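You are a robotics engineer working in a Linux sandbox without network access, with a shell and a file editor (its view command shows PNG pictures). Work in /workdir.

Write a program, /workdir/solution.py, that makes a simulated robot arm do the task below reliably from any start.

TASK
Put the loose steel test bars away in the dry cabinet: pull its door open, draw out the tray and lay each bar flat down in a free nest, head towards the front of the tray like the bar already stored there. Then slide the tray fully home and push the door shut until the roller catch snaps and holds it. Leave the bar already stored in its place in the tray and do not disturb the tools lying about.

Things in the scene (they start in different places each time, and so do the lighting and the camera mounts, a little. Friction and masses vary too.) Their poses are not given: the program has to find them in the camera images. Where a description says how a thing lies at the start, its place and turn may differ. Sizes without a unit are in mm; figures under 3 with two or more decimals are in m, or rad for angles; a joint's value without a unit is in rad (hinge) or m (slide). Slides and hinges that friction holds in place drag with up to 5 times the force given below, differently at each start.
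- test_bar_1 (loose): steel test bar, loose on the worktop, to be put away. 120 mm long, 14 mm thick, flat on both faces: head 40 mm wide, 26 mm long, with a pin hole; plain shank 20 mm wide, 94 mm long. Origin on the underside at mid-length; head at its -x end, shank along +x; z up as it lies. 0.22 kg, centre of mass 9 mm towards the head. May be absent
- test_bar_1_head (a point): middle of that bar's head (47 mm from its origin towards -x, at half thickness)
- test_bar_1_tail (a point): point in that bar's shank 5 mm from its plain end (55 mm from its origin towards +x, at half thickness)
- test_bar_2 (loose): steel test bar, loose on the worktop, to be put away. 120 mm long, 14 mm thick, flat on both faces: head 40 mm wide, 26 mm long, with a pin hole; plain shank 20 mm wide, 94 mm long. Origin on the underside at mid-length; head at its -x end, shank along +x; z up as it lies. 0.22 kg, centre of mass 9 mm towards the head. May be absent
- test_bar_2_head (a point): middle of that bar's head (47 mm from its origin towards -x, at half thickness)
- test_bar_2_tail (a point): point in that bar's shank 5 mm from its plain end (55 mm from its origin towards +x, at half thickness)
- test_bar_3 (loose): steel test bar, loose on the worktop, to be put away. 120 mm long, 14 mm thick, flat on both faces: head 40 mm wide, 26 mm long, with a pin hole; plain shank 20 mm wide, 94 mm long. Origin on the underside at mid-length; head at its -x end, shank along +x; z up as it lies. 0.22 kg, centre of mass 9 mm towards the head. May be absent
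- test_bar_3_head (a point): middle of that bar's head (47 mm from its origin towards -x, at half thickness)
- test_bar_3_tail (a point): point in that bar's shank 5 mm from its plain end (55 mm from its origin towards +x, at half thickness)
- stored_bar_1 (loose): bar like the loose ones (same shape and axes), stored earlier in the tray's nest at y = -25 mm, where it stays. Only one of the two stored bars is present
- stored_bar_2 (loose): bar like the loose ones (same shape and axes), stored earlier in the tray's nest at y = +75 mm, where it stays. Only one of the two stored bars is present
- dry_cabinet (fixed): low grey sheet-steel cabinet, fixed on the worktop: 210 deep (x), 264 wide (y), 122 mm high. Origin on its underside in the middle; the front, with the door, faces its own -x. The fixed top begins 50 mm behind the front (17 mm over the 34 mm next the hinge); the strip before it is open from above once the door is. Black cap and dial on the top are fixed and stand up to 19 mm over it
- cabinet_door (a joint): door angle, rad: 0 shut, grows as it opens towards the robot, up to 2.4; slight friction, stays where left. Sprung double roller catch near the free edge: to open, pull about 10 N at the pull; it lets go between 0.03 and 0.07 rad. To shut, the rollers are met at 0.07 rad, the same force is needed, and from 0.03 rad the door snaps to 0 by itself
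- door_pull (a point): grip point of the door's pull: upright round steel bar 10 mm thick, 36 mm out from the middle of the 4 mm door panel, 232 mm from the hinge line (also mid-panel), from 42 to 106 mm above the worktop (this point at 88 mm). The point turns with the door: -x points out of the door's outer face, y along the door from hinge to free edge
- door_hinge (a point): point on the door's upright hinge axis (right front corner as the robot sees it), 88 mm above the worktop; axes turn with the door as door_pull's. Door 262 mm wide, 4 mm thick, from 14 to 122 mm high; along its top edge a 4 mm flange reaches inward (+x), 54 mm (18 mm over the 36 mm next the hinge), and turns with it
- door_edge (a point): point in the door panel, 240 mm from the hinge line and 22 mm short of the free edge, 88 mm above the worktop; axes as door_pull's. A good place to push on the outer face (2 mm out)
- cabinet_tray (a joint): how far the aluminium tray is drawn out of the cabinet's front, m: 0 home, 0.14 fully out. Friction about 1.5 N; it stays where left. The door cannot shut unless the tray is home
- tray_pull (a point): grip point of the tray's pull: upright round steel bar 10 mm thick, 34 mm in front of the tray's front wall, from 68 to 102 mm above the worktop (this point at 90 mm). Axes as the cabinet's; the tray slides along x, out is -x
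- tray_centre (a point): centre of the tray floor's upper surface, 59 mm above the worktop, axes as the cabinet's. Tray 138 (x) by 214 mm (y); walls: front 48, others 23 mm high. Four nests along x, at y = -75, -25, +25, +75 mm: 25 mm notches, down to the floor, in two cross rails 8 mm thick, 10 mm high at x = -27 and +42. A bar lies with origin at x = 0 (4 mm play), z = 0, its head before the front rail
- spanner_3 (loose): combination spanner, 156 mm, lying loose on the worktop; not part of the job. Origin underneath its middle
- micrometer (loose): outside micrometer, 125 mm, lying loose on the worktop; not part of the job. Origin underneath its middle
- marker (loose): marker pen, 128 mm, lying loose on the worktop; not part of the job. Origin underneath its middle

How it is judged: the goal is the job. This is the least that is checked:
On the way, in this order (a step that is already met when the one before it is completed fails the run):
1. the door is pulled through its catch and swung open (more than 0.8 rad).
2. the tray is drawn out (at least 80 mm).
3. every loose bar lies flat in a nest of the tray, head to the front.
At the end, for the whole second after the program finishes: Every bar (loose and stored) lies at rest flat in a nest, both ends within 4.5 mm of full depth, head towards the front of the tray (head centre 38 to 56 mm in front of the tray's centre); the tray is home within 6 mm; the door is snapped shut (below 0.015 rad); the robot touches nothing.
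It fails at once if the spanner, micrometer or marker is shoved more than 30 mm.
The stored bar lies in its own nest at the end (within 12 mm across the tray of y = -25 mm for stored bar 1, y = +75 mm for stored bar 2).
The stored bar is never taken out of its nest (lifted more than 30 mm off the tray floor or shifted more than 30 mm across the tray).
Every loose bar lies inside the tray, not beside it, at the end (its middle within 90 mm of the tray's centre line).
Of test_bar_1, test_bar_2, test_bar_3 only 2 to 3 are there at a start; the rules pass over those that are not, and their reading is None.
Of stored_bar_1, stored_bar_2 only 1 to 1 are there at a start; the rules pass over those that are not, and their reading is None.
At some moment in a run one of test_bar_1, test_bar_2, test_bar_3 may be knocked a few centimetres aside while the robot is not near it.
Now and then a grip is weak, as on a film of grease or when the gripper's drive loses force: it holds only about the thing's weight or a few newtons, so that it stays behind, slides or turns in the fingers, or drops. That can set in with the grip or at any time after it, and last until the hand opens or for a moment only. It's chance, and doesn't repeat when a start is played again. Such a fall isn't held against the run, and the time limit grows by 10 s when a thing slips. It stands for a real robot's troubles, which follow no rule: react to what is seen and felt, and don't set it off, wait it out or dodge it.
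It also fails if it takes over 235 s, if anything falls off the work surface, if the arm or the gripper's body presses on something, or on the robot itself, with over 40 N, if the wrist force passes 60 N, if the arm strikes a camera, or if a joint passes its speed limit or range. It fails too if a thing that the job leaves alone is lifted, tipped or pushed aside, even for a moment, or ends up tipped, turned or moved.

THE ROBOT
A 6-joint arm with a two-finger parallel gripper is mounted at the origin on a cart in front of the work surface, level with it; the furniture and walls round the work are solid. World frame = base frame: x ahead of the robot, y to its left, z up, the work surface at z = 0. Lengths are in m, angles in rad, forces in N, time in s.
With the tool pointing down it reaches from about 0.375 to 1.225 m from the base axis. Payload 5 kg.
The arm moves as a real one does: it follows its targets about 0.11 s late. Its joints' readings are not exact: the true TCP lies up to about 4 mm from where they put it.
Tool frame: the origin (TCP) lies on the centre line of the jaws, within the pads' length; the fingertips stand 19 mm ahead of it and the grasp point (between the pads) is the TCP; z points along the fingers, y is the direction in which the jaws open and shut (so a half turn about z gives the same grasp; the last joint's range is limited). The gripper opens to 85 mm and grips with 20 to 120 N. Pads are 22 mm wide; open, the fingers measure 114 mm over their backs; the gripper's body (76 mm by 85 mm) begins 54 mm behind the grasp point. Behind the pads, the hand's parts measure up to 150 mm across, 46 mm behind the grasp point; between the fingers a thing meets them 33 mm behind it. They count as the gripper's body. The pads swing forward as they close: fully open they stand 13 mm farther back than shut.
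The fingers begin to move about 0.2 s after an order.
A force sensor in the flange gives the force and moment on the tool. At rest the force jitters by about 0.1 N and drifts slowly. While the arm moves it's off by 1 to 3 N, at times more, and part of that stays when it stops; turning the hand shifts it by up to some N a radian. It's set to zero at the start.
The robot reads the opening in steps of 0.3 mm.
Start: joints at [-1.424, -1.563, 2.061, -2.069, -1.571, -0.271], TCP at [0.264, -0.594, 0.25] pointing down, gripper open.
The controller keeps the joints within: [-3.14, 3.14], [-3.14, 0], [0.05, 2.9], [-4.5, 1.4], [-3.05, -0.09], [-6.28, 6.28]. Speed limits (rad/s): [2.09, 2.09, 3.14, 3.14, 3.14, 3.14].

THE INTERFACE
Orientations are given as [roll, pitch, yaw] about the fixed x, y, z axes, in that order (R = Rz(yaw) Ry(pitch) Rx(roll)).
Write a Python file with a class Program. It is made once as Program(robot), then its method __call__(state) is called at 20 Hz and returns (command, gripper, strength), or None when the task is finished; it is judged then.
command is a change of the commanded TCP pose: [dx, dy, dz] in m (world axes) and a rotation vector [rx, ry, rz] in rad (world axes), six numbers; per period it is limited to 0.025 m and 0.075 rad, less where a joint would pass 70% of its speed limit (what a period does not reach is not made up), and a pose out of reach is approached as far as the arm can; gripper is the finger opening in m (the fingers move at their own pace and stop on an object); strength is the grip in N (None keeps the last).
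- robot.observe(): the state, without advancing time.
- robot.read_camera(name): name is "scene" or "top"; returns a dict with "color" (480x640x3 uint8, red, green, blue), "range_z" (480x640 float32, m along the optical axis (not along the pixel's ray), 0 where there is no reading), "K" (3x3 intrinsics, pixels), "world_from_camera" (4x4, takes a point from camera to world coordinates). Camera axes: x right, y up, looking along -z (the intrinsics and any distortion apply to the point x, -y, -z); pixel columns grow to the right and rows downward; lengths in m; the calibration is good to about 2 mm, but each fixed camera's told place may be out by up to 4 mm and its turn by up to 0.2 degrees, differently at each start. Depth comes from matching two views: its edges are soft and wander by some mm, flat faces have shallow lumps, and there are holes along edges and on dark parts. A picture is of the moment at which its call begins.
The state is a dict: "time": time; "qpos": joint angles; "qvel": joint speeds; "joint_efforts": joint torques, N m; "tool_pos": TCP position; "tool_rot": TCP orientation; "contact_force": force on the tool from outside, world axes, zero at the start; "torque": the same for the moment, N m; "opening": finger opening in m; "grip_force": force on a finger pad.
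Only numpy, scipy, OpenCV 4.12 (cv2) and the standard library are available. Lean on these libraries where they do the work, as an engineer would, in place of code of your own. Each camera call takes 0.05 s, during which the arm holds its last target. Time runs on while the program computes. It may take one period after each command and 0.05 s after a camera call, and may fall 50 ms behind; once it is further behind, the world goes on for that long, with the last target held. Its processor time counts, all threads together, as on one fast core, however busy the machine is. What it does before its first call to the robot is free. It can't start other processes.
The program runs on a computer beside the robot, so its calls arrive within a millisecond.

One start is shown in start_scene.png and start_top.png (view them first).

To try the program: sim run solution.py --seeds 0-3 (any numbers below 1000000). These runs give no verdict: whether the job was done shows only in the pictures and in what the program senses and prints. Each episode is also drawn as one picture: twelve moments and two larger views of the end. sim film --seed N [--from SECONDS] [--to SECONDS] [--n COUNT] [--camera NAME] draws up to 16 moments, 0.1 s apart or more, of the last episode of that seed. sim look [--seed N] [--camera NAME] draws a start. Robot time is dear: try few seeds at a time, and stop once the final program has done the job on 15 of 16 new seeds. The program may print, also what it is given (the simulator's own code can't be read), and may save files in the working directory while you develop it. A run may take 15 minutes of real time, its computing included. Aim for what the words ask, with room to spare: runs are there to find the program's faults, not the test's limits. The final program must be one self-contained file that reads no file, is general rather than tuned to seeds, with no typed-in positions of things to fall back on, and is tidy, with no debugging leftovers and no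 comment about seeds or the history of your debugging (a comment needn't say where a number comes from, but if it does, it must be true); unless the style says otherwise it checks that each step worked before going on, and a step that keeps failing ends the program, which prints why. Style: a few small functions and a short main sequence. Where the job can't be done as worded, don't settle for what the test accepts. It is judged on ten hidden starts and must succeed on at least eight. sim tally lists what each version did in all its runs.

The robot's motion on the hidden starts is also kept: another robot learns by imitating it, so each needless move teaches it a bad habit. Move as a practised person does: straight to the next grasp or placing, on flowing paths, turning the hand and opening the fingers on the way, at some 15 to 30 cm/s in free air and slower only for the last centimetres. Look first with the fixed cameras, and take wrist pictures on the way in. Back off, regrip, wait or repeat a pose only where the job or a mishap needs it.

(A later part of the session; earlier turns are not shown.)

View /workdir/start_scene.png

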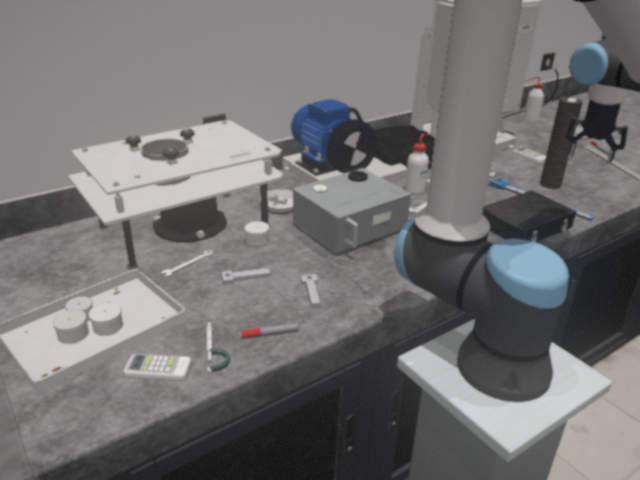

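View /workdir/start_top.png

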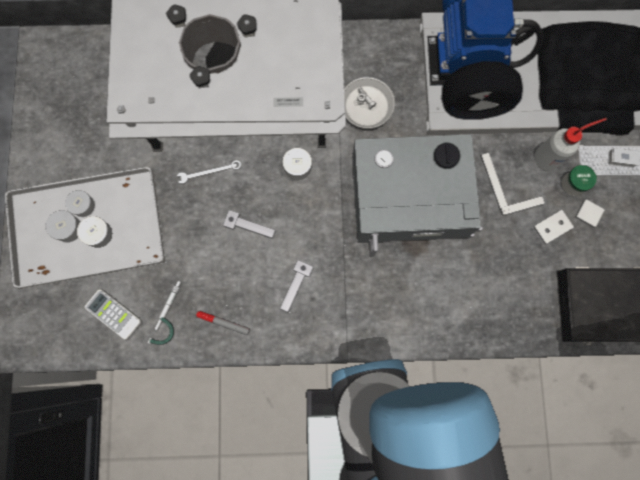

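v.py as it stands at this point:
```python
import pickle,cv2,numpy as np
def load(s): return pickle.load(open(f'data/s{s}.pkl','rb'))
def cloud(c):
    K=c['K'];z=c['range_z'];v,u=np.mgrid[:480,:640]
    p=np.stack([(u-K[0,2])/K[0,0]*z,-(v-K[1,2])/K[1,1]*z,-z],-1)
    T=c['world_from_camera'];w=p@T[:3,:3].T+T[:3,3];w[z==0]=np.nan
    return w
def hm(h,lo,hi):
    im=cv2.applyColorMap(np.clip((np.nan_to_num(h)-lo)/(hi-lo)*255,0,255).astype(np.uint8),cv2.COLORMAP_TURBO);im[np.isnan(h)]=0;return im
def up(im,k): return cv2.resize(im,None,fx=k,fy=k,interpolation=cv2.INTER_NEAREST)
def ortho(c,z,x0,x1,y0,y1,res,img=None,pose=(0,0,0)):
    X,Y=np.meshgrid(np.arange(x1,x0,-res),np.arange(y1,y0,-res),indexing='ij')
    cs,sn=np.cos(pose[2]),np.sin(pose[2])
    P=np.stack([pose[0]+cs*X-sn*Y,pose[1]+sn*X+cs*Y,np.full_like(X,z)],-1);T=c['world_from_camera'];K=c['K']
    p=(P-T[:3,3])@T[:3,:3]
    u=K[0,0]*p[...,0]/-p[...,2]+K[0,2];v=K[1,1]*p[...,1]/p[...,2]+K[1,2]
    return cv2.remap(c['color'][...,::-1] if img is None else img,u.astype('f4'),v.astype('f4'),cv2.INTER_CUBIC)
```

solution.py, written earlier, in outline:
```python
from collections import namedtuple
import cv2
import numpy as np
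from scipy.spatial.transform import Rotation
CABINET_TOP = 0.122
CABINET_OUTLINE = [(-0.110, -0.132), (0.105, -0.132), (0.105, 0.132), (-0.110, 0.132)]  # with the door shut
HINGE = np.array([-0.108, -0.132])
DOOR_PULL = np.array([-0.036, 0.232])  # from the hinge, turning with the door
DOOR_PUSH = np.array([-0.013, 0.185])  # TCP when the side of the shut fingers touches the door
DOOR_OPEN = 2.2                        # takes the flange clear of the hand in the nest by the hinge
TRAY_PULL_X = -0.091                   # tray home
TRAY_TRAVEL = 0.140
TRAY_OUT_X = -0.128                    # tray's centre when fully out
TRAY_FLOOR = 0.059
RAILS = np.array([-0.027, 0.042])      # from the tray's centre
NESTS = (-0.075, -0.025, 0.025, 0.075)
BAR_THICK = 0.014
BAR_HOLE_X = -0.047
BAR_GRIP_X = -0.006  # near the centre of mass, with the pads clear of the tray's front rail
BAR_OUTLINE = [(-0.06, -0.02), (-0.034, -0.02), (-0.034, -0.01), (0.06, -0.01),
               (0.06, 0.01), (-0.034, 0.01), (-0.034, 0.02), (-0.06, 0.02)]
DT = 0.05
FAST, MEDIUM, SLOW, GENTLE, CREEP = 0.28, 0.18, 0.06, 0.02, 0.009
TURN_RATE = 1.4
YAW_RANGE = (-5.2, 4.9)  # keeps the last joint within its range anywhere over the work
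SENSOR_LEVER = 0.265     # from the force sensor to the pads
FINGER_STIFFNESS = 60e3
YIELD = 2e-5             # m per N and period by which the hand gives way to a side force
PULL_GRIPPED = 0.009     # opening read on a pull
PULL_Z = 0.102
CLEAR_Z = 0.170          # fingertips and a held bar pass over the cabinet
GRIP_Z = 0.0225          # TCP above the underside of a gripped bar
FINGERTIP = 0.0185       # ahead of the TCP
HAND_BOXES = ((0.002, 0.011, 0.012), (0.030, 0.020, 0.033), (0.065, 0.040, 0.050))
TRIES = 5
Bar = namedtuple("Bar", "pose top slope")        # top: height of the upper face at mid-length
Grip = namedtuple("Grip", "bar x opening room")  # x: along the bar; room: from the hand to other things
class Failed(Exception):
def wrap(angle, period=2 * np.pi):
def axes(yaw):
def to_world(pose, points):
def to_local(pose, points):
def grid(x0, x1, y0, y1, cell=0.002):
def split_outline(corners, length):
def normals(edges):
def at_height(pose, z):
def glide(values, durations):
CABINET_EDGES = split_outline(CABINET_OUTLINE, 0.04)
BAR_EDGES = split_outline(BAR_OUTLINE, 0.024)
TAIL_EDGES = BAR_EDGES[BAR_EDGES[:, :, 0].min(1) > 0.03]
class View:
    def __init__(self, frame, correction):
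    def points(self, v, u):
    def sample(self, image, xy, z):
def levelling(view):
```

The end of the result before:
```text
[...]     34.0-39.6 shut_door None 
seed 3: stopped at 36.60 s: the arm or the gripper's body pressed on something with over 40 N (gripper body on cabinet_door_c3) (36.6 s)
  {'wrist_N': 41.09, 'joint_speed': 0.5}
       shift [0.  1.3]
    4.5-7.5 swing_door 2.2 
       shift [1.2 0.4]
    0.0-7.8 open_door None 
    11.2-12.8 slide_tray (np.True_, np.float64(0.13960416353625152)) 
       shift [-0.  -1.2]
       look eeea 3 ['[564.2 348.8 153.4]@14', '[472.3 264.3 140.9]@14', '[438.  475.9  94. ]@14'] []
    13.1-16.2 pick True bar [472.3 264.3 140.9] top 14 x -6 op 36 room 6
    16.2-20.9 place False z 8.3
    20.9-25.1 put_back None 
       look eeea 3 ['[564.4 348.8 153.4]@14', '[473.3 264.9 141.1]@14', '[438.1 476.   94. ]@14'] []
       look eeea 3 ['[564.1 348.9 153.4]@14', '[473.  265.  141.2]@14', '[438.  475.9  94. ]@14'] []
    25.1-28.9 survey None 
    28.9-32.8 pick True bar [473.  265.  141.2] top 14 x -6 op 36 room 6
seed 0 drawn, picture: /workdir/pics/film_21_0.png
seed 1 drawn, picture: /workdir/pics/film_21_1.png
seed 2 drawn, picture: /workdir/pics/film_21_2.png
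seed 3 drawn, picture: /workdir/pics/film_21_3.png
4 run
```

```bash
cd /workdir; cat > lg.py <<'E'
import sys
from v import *
from solution import *
np.set_printoptions(precision=1,suppress=True,linewidth=200)
log,pics,cab,L=pickle.load(open(f'data/run{sys.argv[1]}.pkl','rb'))
for a,b in zip(sys.argv[2::2],sys.argv[3::2]):
  for t,c,o,s in log:
    if float(a)<=s['time']<=float(b):
        F=np.array([-s['torque'][1],s['torque'][0]])/.265@axes(cab[2]).T
        print(t,'%.2f'%s['time'],np.r_[to_local(cab,c[:2]),c[2]]*1e3,np.r_[to_local(cab,s['tool_pos'][:2]),s['tool_pos'][2]]*1e3,'%.2f'%(c[3]-cab[2]),s['contact_force'],F,'%.1f %.1f %.0f'%(o*1e3,s['opening']*1e3,s['grip_force']))
  print()
E
python3 lg.py 1 16.2 17.9 27.0 28.4 37.0 38.8 45.4 47.1 64.8 65.8 69.8 73; python3 - <<'E'
from v import *
from solution import *
rows=[]
for s,ts in ((1,(13,30,53,63)),(2,(13,27,29,31))):
    log,pics,cab,L=pickle.load(open(f'data/run{s}.pkl','rb'))
    o=[]
    for t in ts:
        c=min(pics,key=lambda p:abs(p[0]-t))[2];c=dict(c,world_from_camera=View(c,L).T)
        o.append(ortho(c,.073,-.26,-.04,-.15,.15,.0006,pose=cab))
    rows.append(np.hstack(o))
cv2.imwrite('m.png',np.vstack(rows))
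E
```

View /workdir/m.png

View /workdir/pics/film_21_3.png

```text
pick 16.20 [-208.9  210.9   22.5] [-209.   210.9   23.4] 1.63 [-7.5 12.6  0.1] [-0.2  0.2] 36.0 35.9 0
pick 16.25 [-208.9  210.9   22.5] [-209.   210.9   22.9] 1.63 [-6.9 12.5  0. ] [-0.2  0.2] 0.0 35.9 0
pick 16.30 [-208.9  210.9   22.5] [-209.   210.9   22.6] 1.63 [-6.9 12.9  0.3] [-0.2  0.3] 0.0 35.9 0
pick 16.35 [-208.9  210.9   22.5] [-209.   210.9   22.5] 1.63 [-7.  12.4  0.3] [-0.2  0.2] 0.0 35.9 0
pick 16.40 [-208.9  210.9   22.5] [-209.   210.9   22.5] 1.63 [-6.6 12.3  0.3] [-0.2  0.3] 0.0 35.9 0
pick 16.45 [-208.9  210.9   22.5] [-209.   210.9   22.5] 1.63 [-6.7 12.5  0.5] [-0.2  0.2] 0.0 35.9 0
pick 16.50 [-208.9  210.9   22.5] [-208.9  210.9   22.5] 1.63 [-6.9 12.4  0.5] [-0.2  0.3] 0.0 30.2 0
pick 16.55 [-208.9  210.9   22.5] [-209.   210.9   22.5] 1.63 [-7.4 13.   0.1] [-0.2  0.3] 0.0 22.8 0
pick 16.60 [-208.9  210.9   22.5] [-208.8  210.9   22.6] 1.63 [-7.  13.3  3. ] [-0.5  1.2] 0.0 19.0 30
pick 16.65 [-208.9  210.9   22.5] [-208.8  211.    22.6] 1.63 [-6.7 12.9  3.1] [-0.3  0.4] 0.0 19.0 30
place 16.70 [-208.9  210.9   22.7] [-208.8  211.    22.6] 1.63 [-7.4 12.9  3.1] [-0.4  0.5] 0.0 19.0 30
place 16.75 [-208.9  210.9   23.8] [-208.8  211.    22.6] 1.63 [-6.8 13.   2.4] [0.1 0.5] 0.0 19.0 30
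place 16.80 [-208.9  210.9   26.4] [-208.9  210.9   22.7] 1.63 [-6.8 12.6 -2.3] [-0.1  0.3] 0.0 19.0 29
place 16.85 [-208.9  210.9   30.9] [-209.1  210.9   23.1] 1.63 [-6.9 12.6 -3.2] [-0.2  0.2] 0.0 19.0 29
place 16.90 [-208.9  210.9   37.3] [-209.2  210.9   24.4] 1.63 [-6.3 12.4 -3.9] [-0.2  0.2] 0.0 19.0 29
place 16.95 [-208.9  210.9   45.2] [-209.3  210.9   27.1] 1.63 [-7.2 12.1 -3.2] [-0.3  0.2] 0.0 19.0 29
place 17.00 [-208.9  210.9   54. ] [-209.4  210.9   31.6] 1.63 [-6.7 12.6 -3.6] [-0.2  0.2] 0.0 19.0 29
place 17.05 [-208.9  210.9   63. ] [-209.3  210.9   37.6] 1.63 [-6.6 12.6 -4.2] [-0.2  0.2] 0.0 19.0 29
place 17.10 [-208.9  210.9   72. ] [-209.3  210.9   45.1] 1.63 [-7.  13.1 -4. ] [-0.2  0.2] 0.0 19.0 29
place 17.15 [-208.9  210.9   81. ] [-209.1  210.9   53.4] 1.63 [-5.7 13.7 -3.9] [-0.2  0.2] 0.0 19.0 29
place 17.20 [-208.9  210.9   90. ] [-209.   210.9   62.1] 1.63 [-6.9 13.  -4.5] [-0.2  0.2] 0.0 19.0 29
place 17.25 [-208.9  210.9   99. ] [-209.   210.9   71. ] 1.63 [-7.  12.4 -4.1] [-0.2  0.2] 0.0 19.0 29
place 17.30 [-208.9  210.9  108. ] [-208.9  210.9   80. ] 1.63 [-6.4 12.1 -3.8] [-0.2  0.2] 0.0 19.0 29
place 17.35 [-208.9  210.9  117. ] [-208.9  210.9   89. ] 1.63 [-6.8 11.9 -4.8] [-0.2  0.2] 0.0 19.0 29
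place 17.40 [-208.9  210.9  126. ] [-208.9  210.9   98. ] 1.63 [-6.8 11.4 -4. ] [-0.2  0.2] 0.0 19.0 29
place 17.45 [-208.9  210.9  135. ] [-208.9  210.9  107. ] 1.63 [-6.8 12.9 -1.9] [-0.2  0.2] 0.0 19.0 29
place 17.50 [-208.9  210.7  143.9] [-208.9  211.   116. ] 1.63 [-6.3 12.8 -3.8] [-0.2  0.2] 0.0 19.0 29
place 17.55 [-208.6  209.6  152.1] [-208.9  210.9  125. ] 1.64 [-6.3 13.5 -4.2] [-0.2  0.3] 0.0 19.0 29
place 17.60 [-207.8  206.7  159.1] [-208.8  210.8  133.9] 1.65 [-7.5 12.9 -2.2] [-0.3  0.4] 0.0 18.8 29
place 17.65 [-208.7  210.3  144.6] [-208.7  210.3  142.6] 1.65 [-8.  12.4 -2.3] [-0.4  0.6] 0.0 16.9 27
put_back 17.70 [-208.7  210.3  144.6] [-208.1  209.1  149.9] 1.65 [-6.2 13.   4.1] [-0.2 -0.4] 30.0 9.0 0
put_back 17.75 [-208.7  210.3  144.6] [-207.3  209.2  150.7] 1.65 [-6.2 12.5  2.2] [0.2 0.1] 30.0 1.1 0
put_back 17.80 [-208.7  210.3  144.6] [-208.   209.7  147.7] 1.65 [-7.4 12.7 -0.7] [-0.3  0.4] 30.0 0.0 0
put_back 17.85 [-208.7  210.3  144.6] [-208.6  210.   145.9] 1.65 [-6.3 12.7 -0.1] [-0.3  0.3] 30.0 0.0 0
put_back 17.90 [-208.7  210.3  144.6] [-208.7  210.1  145. ] 1.65 [-6.5 12.8 -0.2] [-0.2  0.3] 30.0 0.0 0

place 27.00 [-134.7  -75.    99.8] [-134.   -74.9  116.3] 3.14 [-10.7   3.8  -1.5] [-0.2  0.1] 0.0 19.0 29
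place 27.05 [-134.9  -75.    96.2] [-134.3  -74.9  110.4] 3.14 [-11.5   4.6  -1.8] [-0.3  0.1] 0.0 19.0 29
place 27.10 [-135.   -75.    93.8] [-134.5  -74.9  105.2] 3.14 [-11.5   3.1  -2.7] [-0.2  0.1] 0.0 19.0 29
place 27.15 [-135.   -75.    92.2] [-134.8  -74.9  100.6] 3.14 [-10.9   2.8  -2.8] [-0.3  0.1] 0.0 19.0 29
place 27.20 [-135.  -75.   91.] [-135.1  -74.8   97. ] 3.14 [-10.9   3.6  -2.6] [-0.3  0.1] 0.0 19.0 29
place 27.25 [-135.  -75.   90.] [-135.2  -74.8   94.4] 3.14 [-11.2   3.8  -2.4] [-0.2  0.1] 0.0 19.0 29
place 27.30 [-135.  -75.   89.] [-135.2  -74.8   92.5] 3.14 [-11.1   3.7  -2.6] [-0.2  0.1] 0.0 19.0 29
place 27.35 [-135.  -75.   88.] [-135.2  -74.8   91.1] 3.14 [-11.2   3.6  -1.8] [-0.3  0.1] 0.0 19.0 29
place 27.40 [-135.  -75.   87.] [-135.2  -74.9   90. ] 3.14 [-10.8   4.2  -2.2] [-0.2  0.1] 0.0 19.0 29
place 27.45 [-135.  -75.   86.] [-135.2  -74.9   89. ] 3.14 [-10.8   4.1  -3.1] [-0.3  0.1] 0.0 19.0 29
place 27.50 [-135.   -75.    85.1] [-135.2  -74.9   87.9] 3.14 [-11.4   3.5  -2. ] [-0.2  0.1] 0.0 19.0 29
place 27.55 [-135.   -75.    84.3] [-135.2  -74.9   86.9] 3.14 [-10.8   3.3  -2.1] [-0.3  0.1] 0.0 19.0 29
place 27.60 [-135.   -75.    83.7] [-135.2  -74.9   86. ] 3.14 [-10.7   3.7  -2.2] [-0.3  0.1] 0.0 19.0 29
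place 27.65 [-135.   -75.    83.3] [-135.2  -74.9   85.1] 3.14 [-11.    3.5  -2.7] [-0.3  0.2] 0.0 19.0 29
place 27.70 [-135.   -75.    83.1] [-135.2  -74.9   84.3] 3.14 [-12.1   5.   -0.5] [-1.3  1.2] 0.0 19.0 30
place 27.75 [-135.  -75.   83.] [-135.2  -74.8   83.7] 3.14 [-14.1   7.2   1.4] [-2.5  2.6] 0.0 19.0 30
place 27.80 [-135.  -75.   83.] [-135.3  -74.7   83.2] 3.14 [-15.1   8.    1.9] [-3.2  3.5] 0.0 19.0 31
place 27.85 [-135.  -75.   83.] [-135.3  -74.7   83. ] 3.14 [-15.7   9.1   2.7] [-3.7  3.9] 26.0 19.0 31
place 27.90 [-135.  -75.   83.] [-135.4  -74.6   82.8] 3.14 [-15.7   8.8   2.9] [-3.8  4.1] 26.0 19.0 31
place 27.95 [-135.  -75.   83.] [-135.4  -74.6   82.8] 3.14 [-16.1   9.1   3.2] [-4.   4.1] 26.0 19.0 31
place 28.00 [-135.  -75.   83.] [-135.4  -74.6   82.7] 3.14 [-16.1   9.    3.8] [-4.1  4.1] 26.0 19.0 31
place 28.05 [-135.  -75.   83.] [-135.4  -74.6   82.7] 3.14 [-15.7   9.3   3.7] [-4.1  4.1] 26.0 19.0 31
pick 28.10 [-135.   -75.    83.2] [-135.9  -73.7   82.3] 3.14 [-38.1  45.   25.8] [-20.2  32.5] 26.0 24.5 0
pick 28.20 [-135.   -75.    84.3] [-136.5  -73.2   81.9] 3.14 [-30.8  27.6  11.5] [-15.6  20. ] 26.0 25.8 0
pick 28.25 [-136.6  -73.2   83.9] [-136.6  -73.2   81.9] 3.14 [-28.3  24.5   5.6] [-13.7  18.7] 26.0 25.8 0
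survey 28.30 [-136.6  -73.2   84.2] [-136.6  -73.2   82.3] 3.14 [-23.   20.7   2.9] [-10.   15.6] 26.0 25.8 0
survey 28.35 [-136.6  -73.2   85.2] [-136.7  -73.1   82.9] 3.14 [-15.2   9.6   1.3] [-4.   5.6] 26.0 25.8 0
survey 28.40 [-136.6  -73.2   87.8] [-136.7  -73.1   83.5] 3.14 [-12.3   5.7  -0.2] [-1.7  2.2] 26.0 25.8 0

place 37.00 [-134.3  -25.   107.8] [-133.5  -24.9  127.1] -0.00 [ 2.5  7.4 -0.6] [0.  0.1] 0.0 19.0 30
place 37.05 [-134.5  -25.   102.6] [-133.8  -24.9  120.4] -0.00 [ 1.3  7.6 -1.2] [0.  0.1] 0.0 19.0 30
place 37.10 [-134.8  -25.    98.4] [-134.1  -25.   114.2] -0.00 [ 2.6  8.3 -1.7] [0.  0.1] 0.0 19.0 30
place 37.15 [-134.9  -25.    95.3] [-134.4  -24.9  108.5] -0.00 [ 3.3  8.2 -2. ] [0.  0.1] 0.0 19.0 30
place 37.20 [-135.   -25.    93.2] [-134.6  -25.   103.5] -0.00 [ 3.2  8.4 -2.2] [0.  0.1] 0.0 19.0 30
place 37.25 [-135.   -25.    91.7] [-134.9  -24.9   99.3] -0.00 [ 2.3  8.4 -1.5] [-0.   0.1] 0.0 19.0 29
place 37.30 [-135.   -25.    90.7] [-135.1  -24.9   96.1] -0.00 [ 2.9  8.2 -2.1] [0.  0.2] 0.0 19.0 29
place 37.35 [-135.   -25.    89.7] [-135.1  -24.9   93.8] -0.00 [ 2.8  8.4 -1.6] [-0.   0.1] 0.0 19.0 29
place 37.40 [-135.   -25.    88.7] [-135.2  -24.9   92.1] -0.00 [ 3.1  9.  -1. ] [-0.   0.1] 0.0 19.0 30
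place 37.45 [-135.   -25.    92.9] [-135.   -25.    90.9] -0.00 [1.1 9.4 9.4] [-2.7  1.9] 0.0 19.0 31
place 37.50 [-135.1  -25.    93. ] [-135.1  -25.    90. ] -0.00 [ 0.4  8.2 -1.6] [-3. -0.] 0.0 19.0 30
place 37.55 [-135.2  -24.9   93.2] [-135.4  -24.8   90.5] -0.00 [ 2.6  8.5 -1.5] [-0.1  0.2] 0.0 19.0 30
place 37.60 [-135.6  -24.7   93.4] [-135.3  -24.8   91.6] -0.00 [ 1.9  8.4 -1.3] [-1.1  0.1] 0.0 19.0 30
place 37.65 [-136.3  -24.3   93.6] [-135.3  -24.9   92.4] -0.00 [ 3.2  7.9 -1.5] [0.1 0.1] 0.0 19.0 30
place 37.70 [-137.2  -23.9   93.6] [-135.4  -24.8   92.9] -0.00 [ 2.7  8.  -1.4] [0.1 0.1] 0.0 19.0 30
place 37.75 [-138.   -23.5   93.3] [-135.8  -24.6   93.2] -0.00 [ 3.   7.8 -2.1] [0.1 0.1] 0.0 19.0 30
place 37.80 [-138.6  -23.2   92.6] [-136.4  -24.3   93.4] -0.00 [ 3.   8.3 -1.3] [0.  0.1] 0.0 19.0 30
place 37.85 [-138.9  -23.    91.6] [-137.2  -23.9   93.3] -0.00 [ 2.5  7.8 -1.3] [-0.   0.2] 0.0 19.0 30
place 37.90 [-139.   -23.    90.6] [-137.9  -23.5   93. ] -0.00 [ 2.5  8.2 -1.3] [-0.1  0.2] 0.0 19.0 30
place 37.95 [-139.   -23.    89.6] [-138.4  -23.3   92.3] -0.00 [ 2.2  8.4 -1. ] [-0.1  0.2] 0.0 19.0 30
place 38.00 [-139.   -23.    88.6] [-138.8  -23.1   91.5] -0.00 [ 2.8  8.3 -1.4] [-0.   0.2] 0.0 19.0 30
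place 38.05 [-139.   -23.    87.6] [-139.   -23.    90.6] -0.00 [ 3.   8.3 -1.2] [-0.   0.2] 0.0 19.0 30
place 38.10 [-139.   -23.    86.6] [-139.   -23.    89.6] -0.00 [ 2.6  8.1 -1.3] [0.  0.1] 0.0 19.0 30
place 38.15 [-139.   -23.    85.7] [-139.1  -22.9   88.6] -0.00 [ 2.8  8.5 -1. ] [0.  0.2] 0.0 19.0 30
place 38.20 [-139.   -23.    84.8] [-139.1  -22.9   87.6] -0.00 [ 3.4  8.2 -1.6] [0.  0.1] 0.0 19.0 30
place 38.25 [-139.  -23.   84.] [-139.1  -22.9   86.6] -0.00 [ 3.5  7.8 -1.2] [0.1 0.1] 0.0 19.0 30
place 38.30 [-139.   -23.    83.5] [-139.1  -22.9   85.7] -0.00 [ 2.7  7.8 -1.1] [-0.   0.2] 0.0 19.0 30
place 38.35 [-139.   -23.    83.2] [-139.1  -22.9   84.8] -0.00 [ 3.3  7.5 -0.9] [0.  0.2] 0.0 19.0 30
place 38.40 [-139.  -23.   83.] [-139.1  -22.9   84.1] -0.00 [ 2.8  7.5 -1.3] [0.  0.1] 0.0 19.0 30
place 38.45 [-139.  -23.   83.] [-139.1  -22.9   83.6] -0.00 [ 2.7  8.  -1.1] [0.  0.1] 0.0 19.0 30
place 38.50 [-139.  -23.   83.] [-139.1  -22.9   83.2] -0.00 [ 2.8  7.6 -1.2] [0.  0.1] 0.0 19.0 30
place 38.55 [-139.  -23.   83.] [-139.1  -22.9   83. ] -0.00 [ 2.7  8.  -1.4] [0.  0.1] 26.0 19.0 30
place 38.60 [-139.  -23.   83.] [-139.1  -22.9   82.9] -0.00 [ 2.6  8.1 -1.1] [0.  0.1] 26.0 19.0 30
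place 38.65 [-139.  -23.   83.] [-139.1  -22.9   82.9] -0.00 [ 2.8  8.  -1.1] [0.  0.1] 26.0 19.0 30
place 38.70 [-139.  -23.   83.] [-139.1  -22.9   82.9] -0.00 [ 2.6  7.9 -0.9] [0.  0.1] 26.0 19.0 30
place 38.75 [-139.  -23.   83.] [-139.1  -22.9   82.9] -0.00 [ 3.1  7.8 -1.1] [0.  0.1] 26.0 19.0 30
pick 38.80 [-139.   -23.    83.2] [-139.1  -23.    82.9] -0.00 [3.2 7.7 0.9] [0.1 0.1] 26.0 24.8 0

place 45.40 [-117.6   25.   121.6] [-117.2   26.1  143.9] 3.14 [-11.2   2.5  -0.8] [-0.1 -0.3] 0.0 18.5 43
place 45.45 [-117.9   25.   115.3] [-117.3   25.4  136.4] 3.14 [-11.6   2.9  -1.3] [-0.1 -0.1] 0.0 18.5 43
place 45.50 [-118.2   25.   109.4] [-117.5   25.2  129.1] 3.14 [-11.7   3.1  -1.8] [-0.2  0. ] 0.0 18.5 43
place 45.55 [-118.5   25.   104.1] [-117.7   25.1  122.3] 3.14 [-10.6   2.8  -2.2] [-0.2  0.1] 0.0 18.5 43
place 45.60 [-118.7   25.    99.5] [-118.    25.1  116. ] 3.14 [-10.    2.5  -1.9] [-0.2  0.1] 0.0 18.5 43
place 45.65 [-118.9   25.    96.1] [-118.3   25.1  110.1] 3.14 [-10.7   3.4  -2.5] [-0.2  0.1] 0.0 18.5 43
place 45.70 [-119.    25.    93.7] [-118.5   25.1  104.9] 3.14 [-11.3   2.8  -2.5] [-0.1  0.1] 0.0 18.5 43
place 45.75 [-119.    25.    92.1] [-118.9   25.1  100.4] 3.14 [-11.    2.6  -2.3] [-0.2  0.1] 0.0 18.5 43
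place 45.80 [-119.   25.   91.] [-119.1   25.1   96.8] 3.14 [-11.3   3.5  -2.5] [-0.2  0.1] 0.0 18.5 43
place 45.85 [-118.9   25.    96.6] [-118.9   25.    94.6] 3.14 [-11.6   5.7  11.7] [-2.2  2.5] 0.0 18.5 45
place 45.90 [-118.5   24.9   95.4] [-118.5   24.9   93.4] 3.14 [-9.1  5.4 10.8] [-0.   1.8] 0.0 18.5 45
place 45.95 [-118.6   24.9   95.4] [-118.6   24.9   94.1] 3.14 [-12.8   4.    6.5] [-3.2  1. ] 0.0 18.5 44
place 46.00 [-118.8   25.    95.6] [-118.6   24.9   94.9] 3.14 [-12.    3.8   1.5] [-1.4  0.3] 0.0 18.5 44
place 46.05 [-119.2   25.2   95.8] [-118.6   24.9   95.2] 3.14 [-11.5   3.8  -0.4] [-0.7  0.1] 0.0 18.5 43
place 46.10 [-119.5   25.3   96.1] [-118.7   25.    95.4] 3.14 [-10.5   3.9  -1.7] [-0.  0.] 0.0 18.5 43
place 46.15 [-119.4   25.1   96. ] [-119.    25.1   95.5] 3.14 [-10.9   3.9  -2.5] [-0.1  0.1] 0.0 18.5 43
place 46.20 [-118.9   24.7   95.6] [-119.3   25.2   95.7] 3.14 [-11.4   3.6  -2.7] [-0.2  0.1] 0.0 18.5 43
place 46.25 [-118.    24.1   94.7] [-119.5   25.2   95.8] 3.14 [-11.7   3.3  -2.1] [-0.3  0.2] 0.0 18.5 43
place 46.30 [-117.    23.6   93.6] [-119.3   25.    95.6] 3.14 [-11.6   3.7  -2.2] [-0.3  0.2] 0.0 18.5 43
place 46.35 [-116.3   23.2   92.5] [-118.8   24.7   95.2] 3.14 [-11.4   3.8  -0.3] [-1.   0.5] 0.0 18.5 44
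place 46.40 [-116.    23.    91.4] [-118.    24.2   94.5] 3.14 [-17.4   5.4   5.7] [-7.7  2.1] 0.0 18.5 44
place 46.45 [-117.2   23.8   95.6] [-117.2   23.8   93.6] 3.14 [-16.8   6.4  11.2] [-6.7  3.5] 0.0 18.5 45
place 46.50 [-116.5   23.4   95. ] [-116.5   23.4   93. ] 3.14 [-15.1   6.7  13.1] [-5.8  3.7] 0.0 18.5 45
place 46.55 [-116.6   23.4   95. ] [-116.6   23.5   93.6] 3.14 [-14.7   4.5   7.8] [-5.   1.5] 0.0 18.5 44
place 46.60 [-116.9   23.4   95.1] [-116.7   23.5   94.4] 3.14 [-14.    3.6   2.2] [-3.8  0.6] 0.0 18.5 44
place 46.65 [-117.6   23.4   95.4] [-116.8   23.5   94.7] 3.14 [-12.9   3.4   0.2] [-2.6  0.5] 0.0 18.5 44
place 46.70 [-118.3   23.5   95.7] [-116.9   23.4   94.9] 3.14 [-11.2   3.6  -0.1] [-0.5  0.6] 0.0 18.5 44
place 46.75 [-118.8   24.    95.8] [-117.1   23.4   95.2] 3.14 [-10.6   3.   -1. ] [0.  0.1] 0.0 18.5 43
place 46.80 [-118.7   24.6   95.6] [-117.7   23.5   95.3] 3.14 [-10.5   3.1  -2.2] [-0.1  0. ] 0.0 18.5 43
place 46.85 [-118.1   25.4   94.9] [-118.3   23.8   95.5] 3.14 [-11.1   3.5  -2.5] [-0.3  0.1] 0.0 18.5 43
place 46.90 [-117.3   26.2   94. ] [-118.6   24.2   95.5] 3.14 [-10.9   3.7  -2.6] [-0.3 -0. ] 0.0 18.5 43
place 46.95 [-116.5   26.7   92.9] [-118.5   24.8   95.2] 3.14 [-11.6   4.   -1.8] [-0.5 -0. ] 0.0 18.5 43
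place 47.00 [-116.1   26.9   91.8] [-118.    25.4   94.7] 3.14 [-11.6   3.3   2. ] [-1.4 -0.3] 0.0 18.5 44
place 47.05 [-116.    27.    90.8] [-117.2   26.    94. ] 3.14 [-12.6   2.6   5.7] [-3.  -0.7] 0.0 18.5 44
place 47.10 [-116.5   26.3   95.2] [-116.5   26.3   93.2] 3.14 [-15.9   2.5  12.3] [-7.9 -1. ] 0.0 18.5 45

slide_tray 64.80 [-114.9    0.7  102. ] [-138.1    0.6  102.1] 3.14 [-16.9   4.8   7.2] [-5.3  2.1] 0.0 7.9 61
slide_tray 64.85 [-108.3    0.7  102. ] [-130.6    0.6  102.1] 3.14 [-16.9   5.5   8.5] [-5.3  2.2] 0.0 7.9 61
slide_tray 64.90 [-102.8    0.8  102. ] [-123.1    0.6  102.1] 3.14 [-16.    4.6   6.5] [-5.1  2.2] 0.0 7.9 61
slide_tray 64.95 [-98.8   0.8 102. ] [-116.     0.7  102.1] 3.14 [-15.6   5.1   5.3] [-4.7  2.4] 0.0 7.9 61
slide_tray 65.00 [-96.3   0.9 102. ] [-109.6    0.7  102.1] 3.14 [-14.8   5.9   4.6] [-4.2  2.4] 0.0 7.9 61
slide_tray 65.05 [-95.1   0.9 102. ] [-104.3    0.8  102.1] 3.14 [-15.2   4.8   5.3] [-3.9  2.2] 0.0 7.9 61
slide_tray 65.10 [-94.4   0.9 102. ] [-100.3    0.8  102.1] 3.14 [-14.    3.7   5.6] [-3.8  1.8] 0.0 7.9 61
slide_tray 65.15 [-94.   1. 102.] [-97.5   0.8 102.2] 3.14 [-14.3   4.3   6. ] [-4.   1.4] 0.0 7.9 61
slide_tray 65.20 [-93.5   1.  102. ] [-95.8   0.8 102.1] 3.14 [-15.2   3.9   7.1] [-4.2  0.9] 0.0 7.9 61
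slide_tray 65.25 [-93.1   1.  102. ] [-94.8   0.9 102.1] 3.14 [-15.4   3.3   6.7] [-4.5  0.4] 0.0 7.9 61
slide_tray 65.30 [-92.6   1.  102. ] [-94.1   0.9 102.1] 3.14 [-15.6   3.2   7.1] [-4.6  0. ] 0.0 7.9 61
slide_tray 65.35 [-92.2   1.  102. ] [-93.6   0.9 102.2] 3.14 [-15.5   2.6   6.5] [-4.8 -0.2] 0.0 7.9 61
slide_tray 65.40 [-91.7   1.  102. ] [-93.2   0.9 102.1] 3.14 [-23.1   2.3  12. ] [-12.9  -0.3] 0.0 7.9 62
slide_tray 65.45 [-93.5   0.9 102. ] [-93.    0.9 102. ] 3.14 [-32.9   2.   21.9] [-22.9   0. ] 0.0 7.9 63
push_tray_home 65.50 [-93.5   0.9 102. ] [-93.    0.9 102. ] 3.14 [-37.6   1.7  27.5] [-27.9   0.6] 24.0 7.9 63
push_tray_home 65.55 [-93.5   0.9 102. ] [-93.2   0.8 102.1] 3.14 [-24.3   2.8  14.7] [-13.5   0.2] 24.0 7.9 62
push_tray_home 65.60 [-93.5   0.9 102. ] [-93.3   0.8 102.2] 3.14 [-15.    2.8   5.8] [-4.3 -0.5] 24.0 7.9 61
push_tray_home 65.65 [-93.5   0.9 102. ] [-93.3   0.8 102.2] 3.14 [-12.2   2.9   3. ] [-1.1 -0.5] 24.0 7.9 61
push_tray_home 65.70 [-93.5   0.9 102. ] [-93.3   0.8 102.2] 3.14 [-11.5   3.5   2.4] [-0.1 -0.4] 24.0 7.9 61
shut_door 65.75 [-93.5   0.9 102.2] [-93.4   0.8 102.1] 3.14 [-11.5   4.2   0.4] [-0.3  0.2] 24.0 13.6 0
shut_door 65.80 [-93.5   0.9 103.3] [-93.5   0.9 102. ] 3.14 [-11.1   3.5   0. ] [-0.3  0.1] 24.0 20.9 0

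shut_door 69.80 [-168.7   43.2  120. ] [-197.4   30.   119.9] 0.26 [-2.7 11.5 -1.5] [-2.7  0.4] 0.0 -0.0 1
shut_door 69.85 [-159.6   46.1  120. ] [-188.4   34.6  119.9] 0.21 [-1.3 12.9 -2.9] [-2.5  0.2] 0.0 -0.0 1
shut_door 69.90 [-151.5   48.3  120. ] [-179.2   38.8  119.9] 0.17 [-2.5 10.4 -3.1] [-2.2 -0. ] 0.0 -0.0 1
shut_door 69.95 [-144.9   49.7  120. ] [-170.    42.3  119.9] 0.13 [ 1.  10.4  0.1] [-1.9 -0.4] 0.0 0.0 1
shut_door 70.00 [-140.2   50.6  120. ] [-161.2   45.2  119.9] 0.10 [ 0.8  8.5 -1. ] [-1.5 -0.8] 0.0 0.0 1
shut_door 70.05 [-137.    51.2  120. ] [-153.4   47.4  120. ] 0.09 [1.7 8.6 0.3] [-1.1 -1.2] 0.0 0.0 1
shut_door 70.10 [-135.    51.5  120. ] [-146.9   49.   120. ] 0.08 [ 2.4  7.1 -0.6] [-1.  -1.4] 0.0 0.0 1
shut_door 70.15 [-133.4   51.7  120. ] [-141.9   50.   120. ] 0.07 [ 1.6  6.8 -0.6] [-1.  -1.4] 0.0 0.0 1
shut_door 70.20 [-131.9   51.9  120. ] [-138.4   50.7  120. ] 0.06 [1.  7.8 0.2] [-1.2 -1.5] 0.0 0.0 1
shut_door 70.25 [-130.5   52.1  120. ] [-135.8   51.2  120. ] 0.05 [0.2 6.8 0.2] [-1.5 -1.5] 0.0 0.0 1
shut_door 70.30 [-129.2   52.2  120. ] [-134.2   51.5  119.9] 0.04 [-17.    4.5  19.1] [-19.2  -2.7] 0.0 0.0 10
shut_door 70.35 [-128.1   52.4  120. ] [-132.7   51.7  119.9] 0.04 [-16.2   3.4  15.9] [-17.7  -3. ] 0.0 0.0 9
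shut_door 70.40 [-127.1   52.5  120. ] [-131.2   51.9  119.9] 0.03 [-11.3   4.2  11.6] [-13.4  -3.3] 0.0 0.0 7
shut_door 70.45 [-126.4   52.5  120. ] [-129.8   52.   120. ] 0.03 [-6.   5.1  7.5] [-8.8 -3.3] 0.0 0.0 4
shut_door 70.50 [-128.5   52.2  120. ] [-128.5   52.2  120. ] 0.03 [-1.5  4.9  3.5] [-4.5 -3. ] 0.0 0.0 2
shut_door 70.55 [-128.6   52.2  120.2] [-127.6   52.3  120. ] 0.03 [2.6 7.2 0.1] [-0.6 -0.8] 0.0 0.0 0
shut_door 70.60 [-128.9   52.1  121.2] [-127.6   52.2  120. ] 0.03 [ 2.5  7.9 -0. ] [0.1 0.1] 0.0 0.0 0
shut_door 70.65 [-129.7   52.   123.7] [-128.1   52.2  120.1] 0.04 [ 2.5  8.2 -0.1] [-0.   0.1] 0.0 0.0 0
shut_door 70.70 [-131.1   51.8  127.9] [-128.6   52.2  120.6] 0.04 [ 2.4  8.  -1.1] [0.  0.1] 0.0 0.0 0
shut_door 70.75 [-133.    51.5  134.1] [-129.2   52.1  121.9] 0.06 [ 3.6  8.  -1.4] [0.1 0.2] 0.0 0.0 0
shut_door 70.80 [-135.5   51.1  141.6] [-130.2   52.   124.5] 0.07 [ 3.4  8.9 -0.7] [0.1 0.2] 0.0 0.0 0
shut_door 70.85 [-138.1   50.7  150. ] [-131.6   51.8  128.7] 0.09 [ 3.3  8.7 -1.3] [0.1 0.2] 0.0 0.0 0
shut_door 70.90 [-140.8   50.2  158.3] [-133.4   51.5  134.5] 0.10 [ 2.2  8.1 -1.6] [0.1 0.2] 0.0 0.0 0
shut_door 70.95 [-143.2   49.9  165.9] [-135.6   51.1  141.6] 0.12 [ 3.1  6.7 -0.5] [0.1 0.2] 0.0 0.0 0
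shut_door 71.00 [-145.2   49.5  172. ] [-138.    50.7  149.4] 0.13 [ 2.3  8.3 -0.5] [-0.   0.2] 0.0 0.0 0
shut_door 71.05 [-146.6   49.3  176.3] [-140.4   50.2  157.3] 0.14 [1.7 8.2 0.9] [-0.   0.1] 0.0 0.0 0
shut_door 71.10 [-147.4   49.2  178.7] [-142.6   49.9  164.5] 0.14 [1.8 6.5 0.6] [-0.1  0.1] 0.0 0.0 0
shut_door 71.15 [-147.7   49.2  179.8] [-144.4   49.6  170.4] 0.15 [2.2 6.6 0.9] [-0.2  0.2] 0.0 0.0 0
shut_door 71.20 [-147.8   49.1  180. ] [-145.8   49.3  174.8] 0.15 [1.9 7.6 0.2] [-0.2  0.2] 0.0 0.0 0
shut_door 71.25 [-147.8   49.1  180. ] [-146.6   49.2  177.6] 0.15 [ 1.5  8.5 -0.1] [-0.2  0.1] 0.0 0.0 0
 71.30 [-147.8   49.1  180. ] [-147.2   49.1  179. ] 0.15 [1.7 8.2 0.6] [-0.1  0.1] 0.0 0.0 0
```

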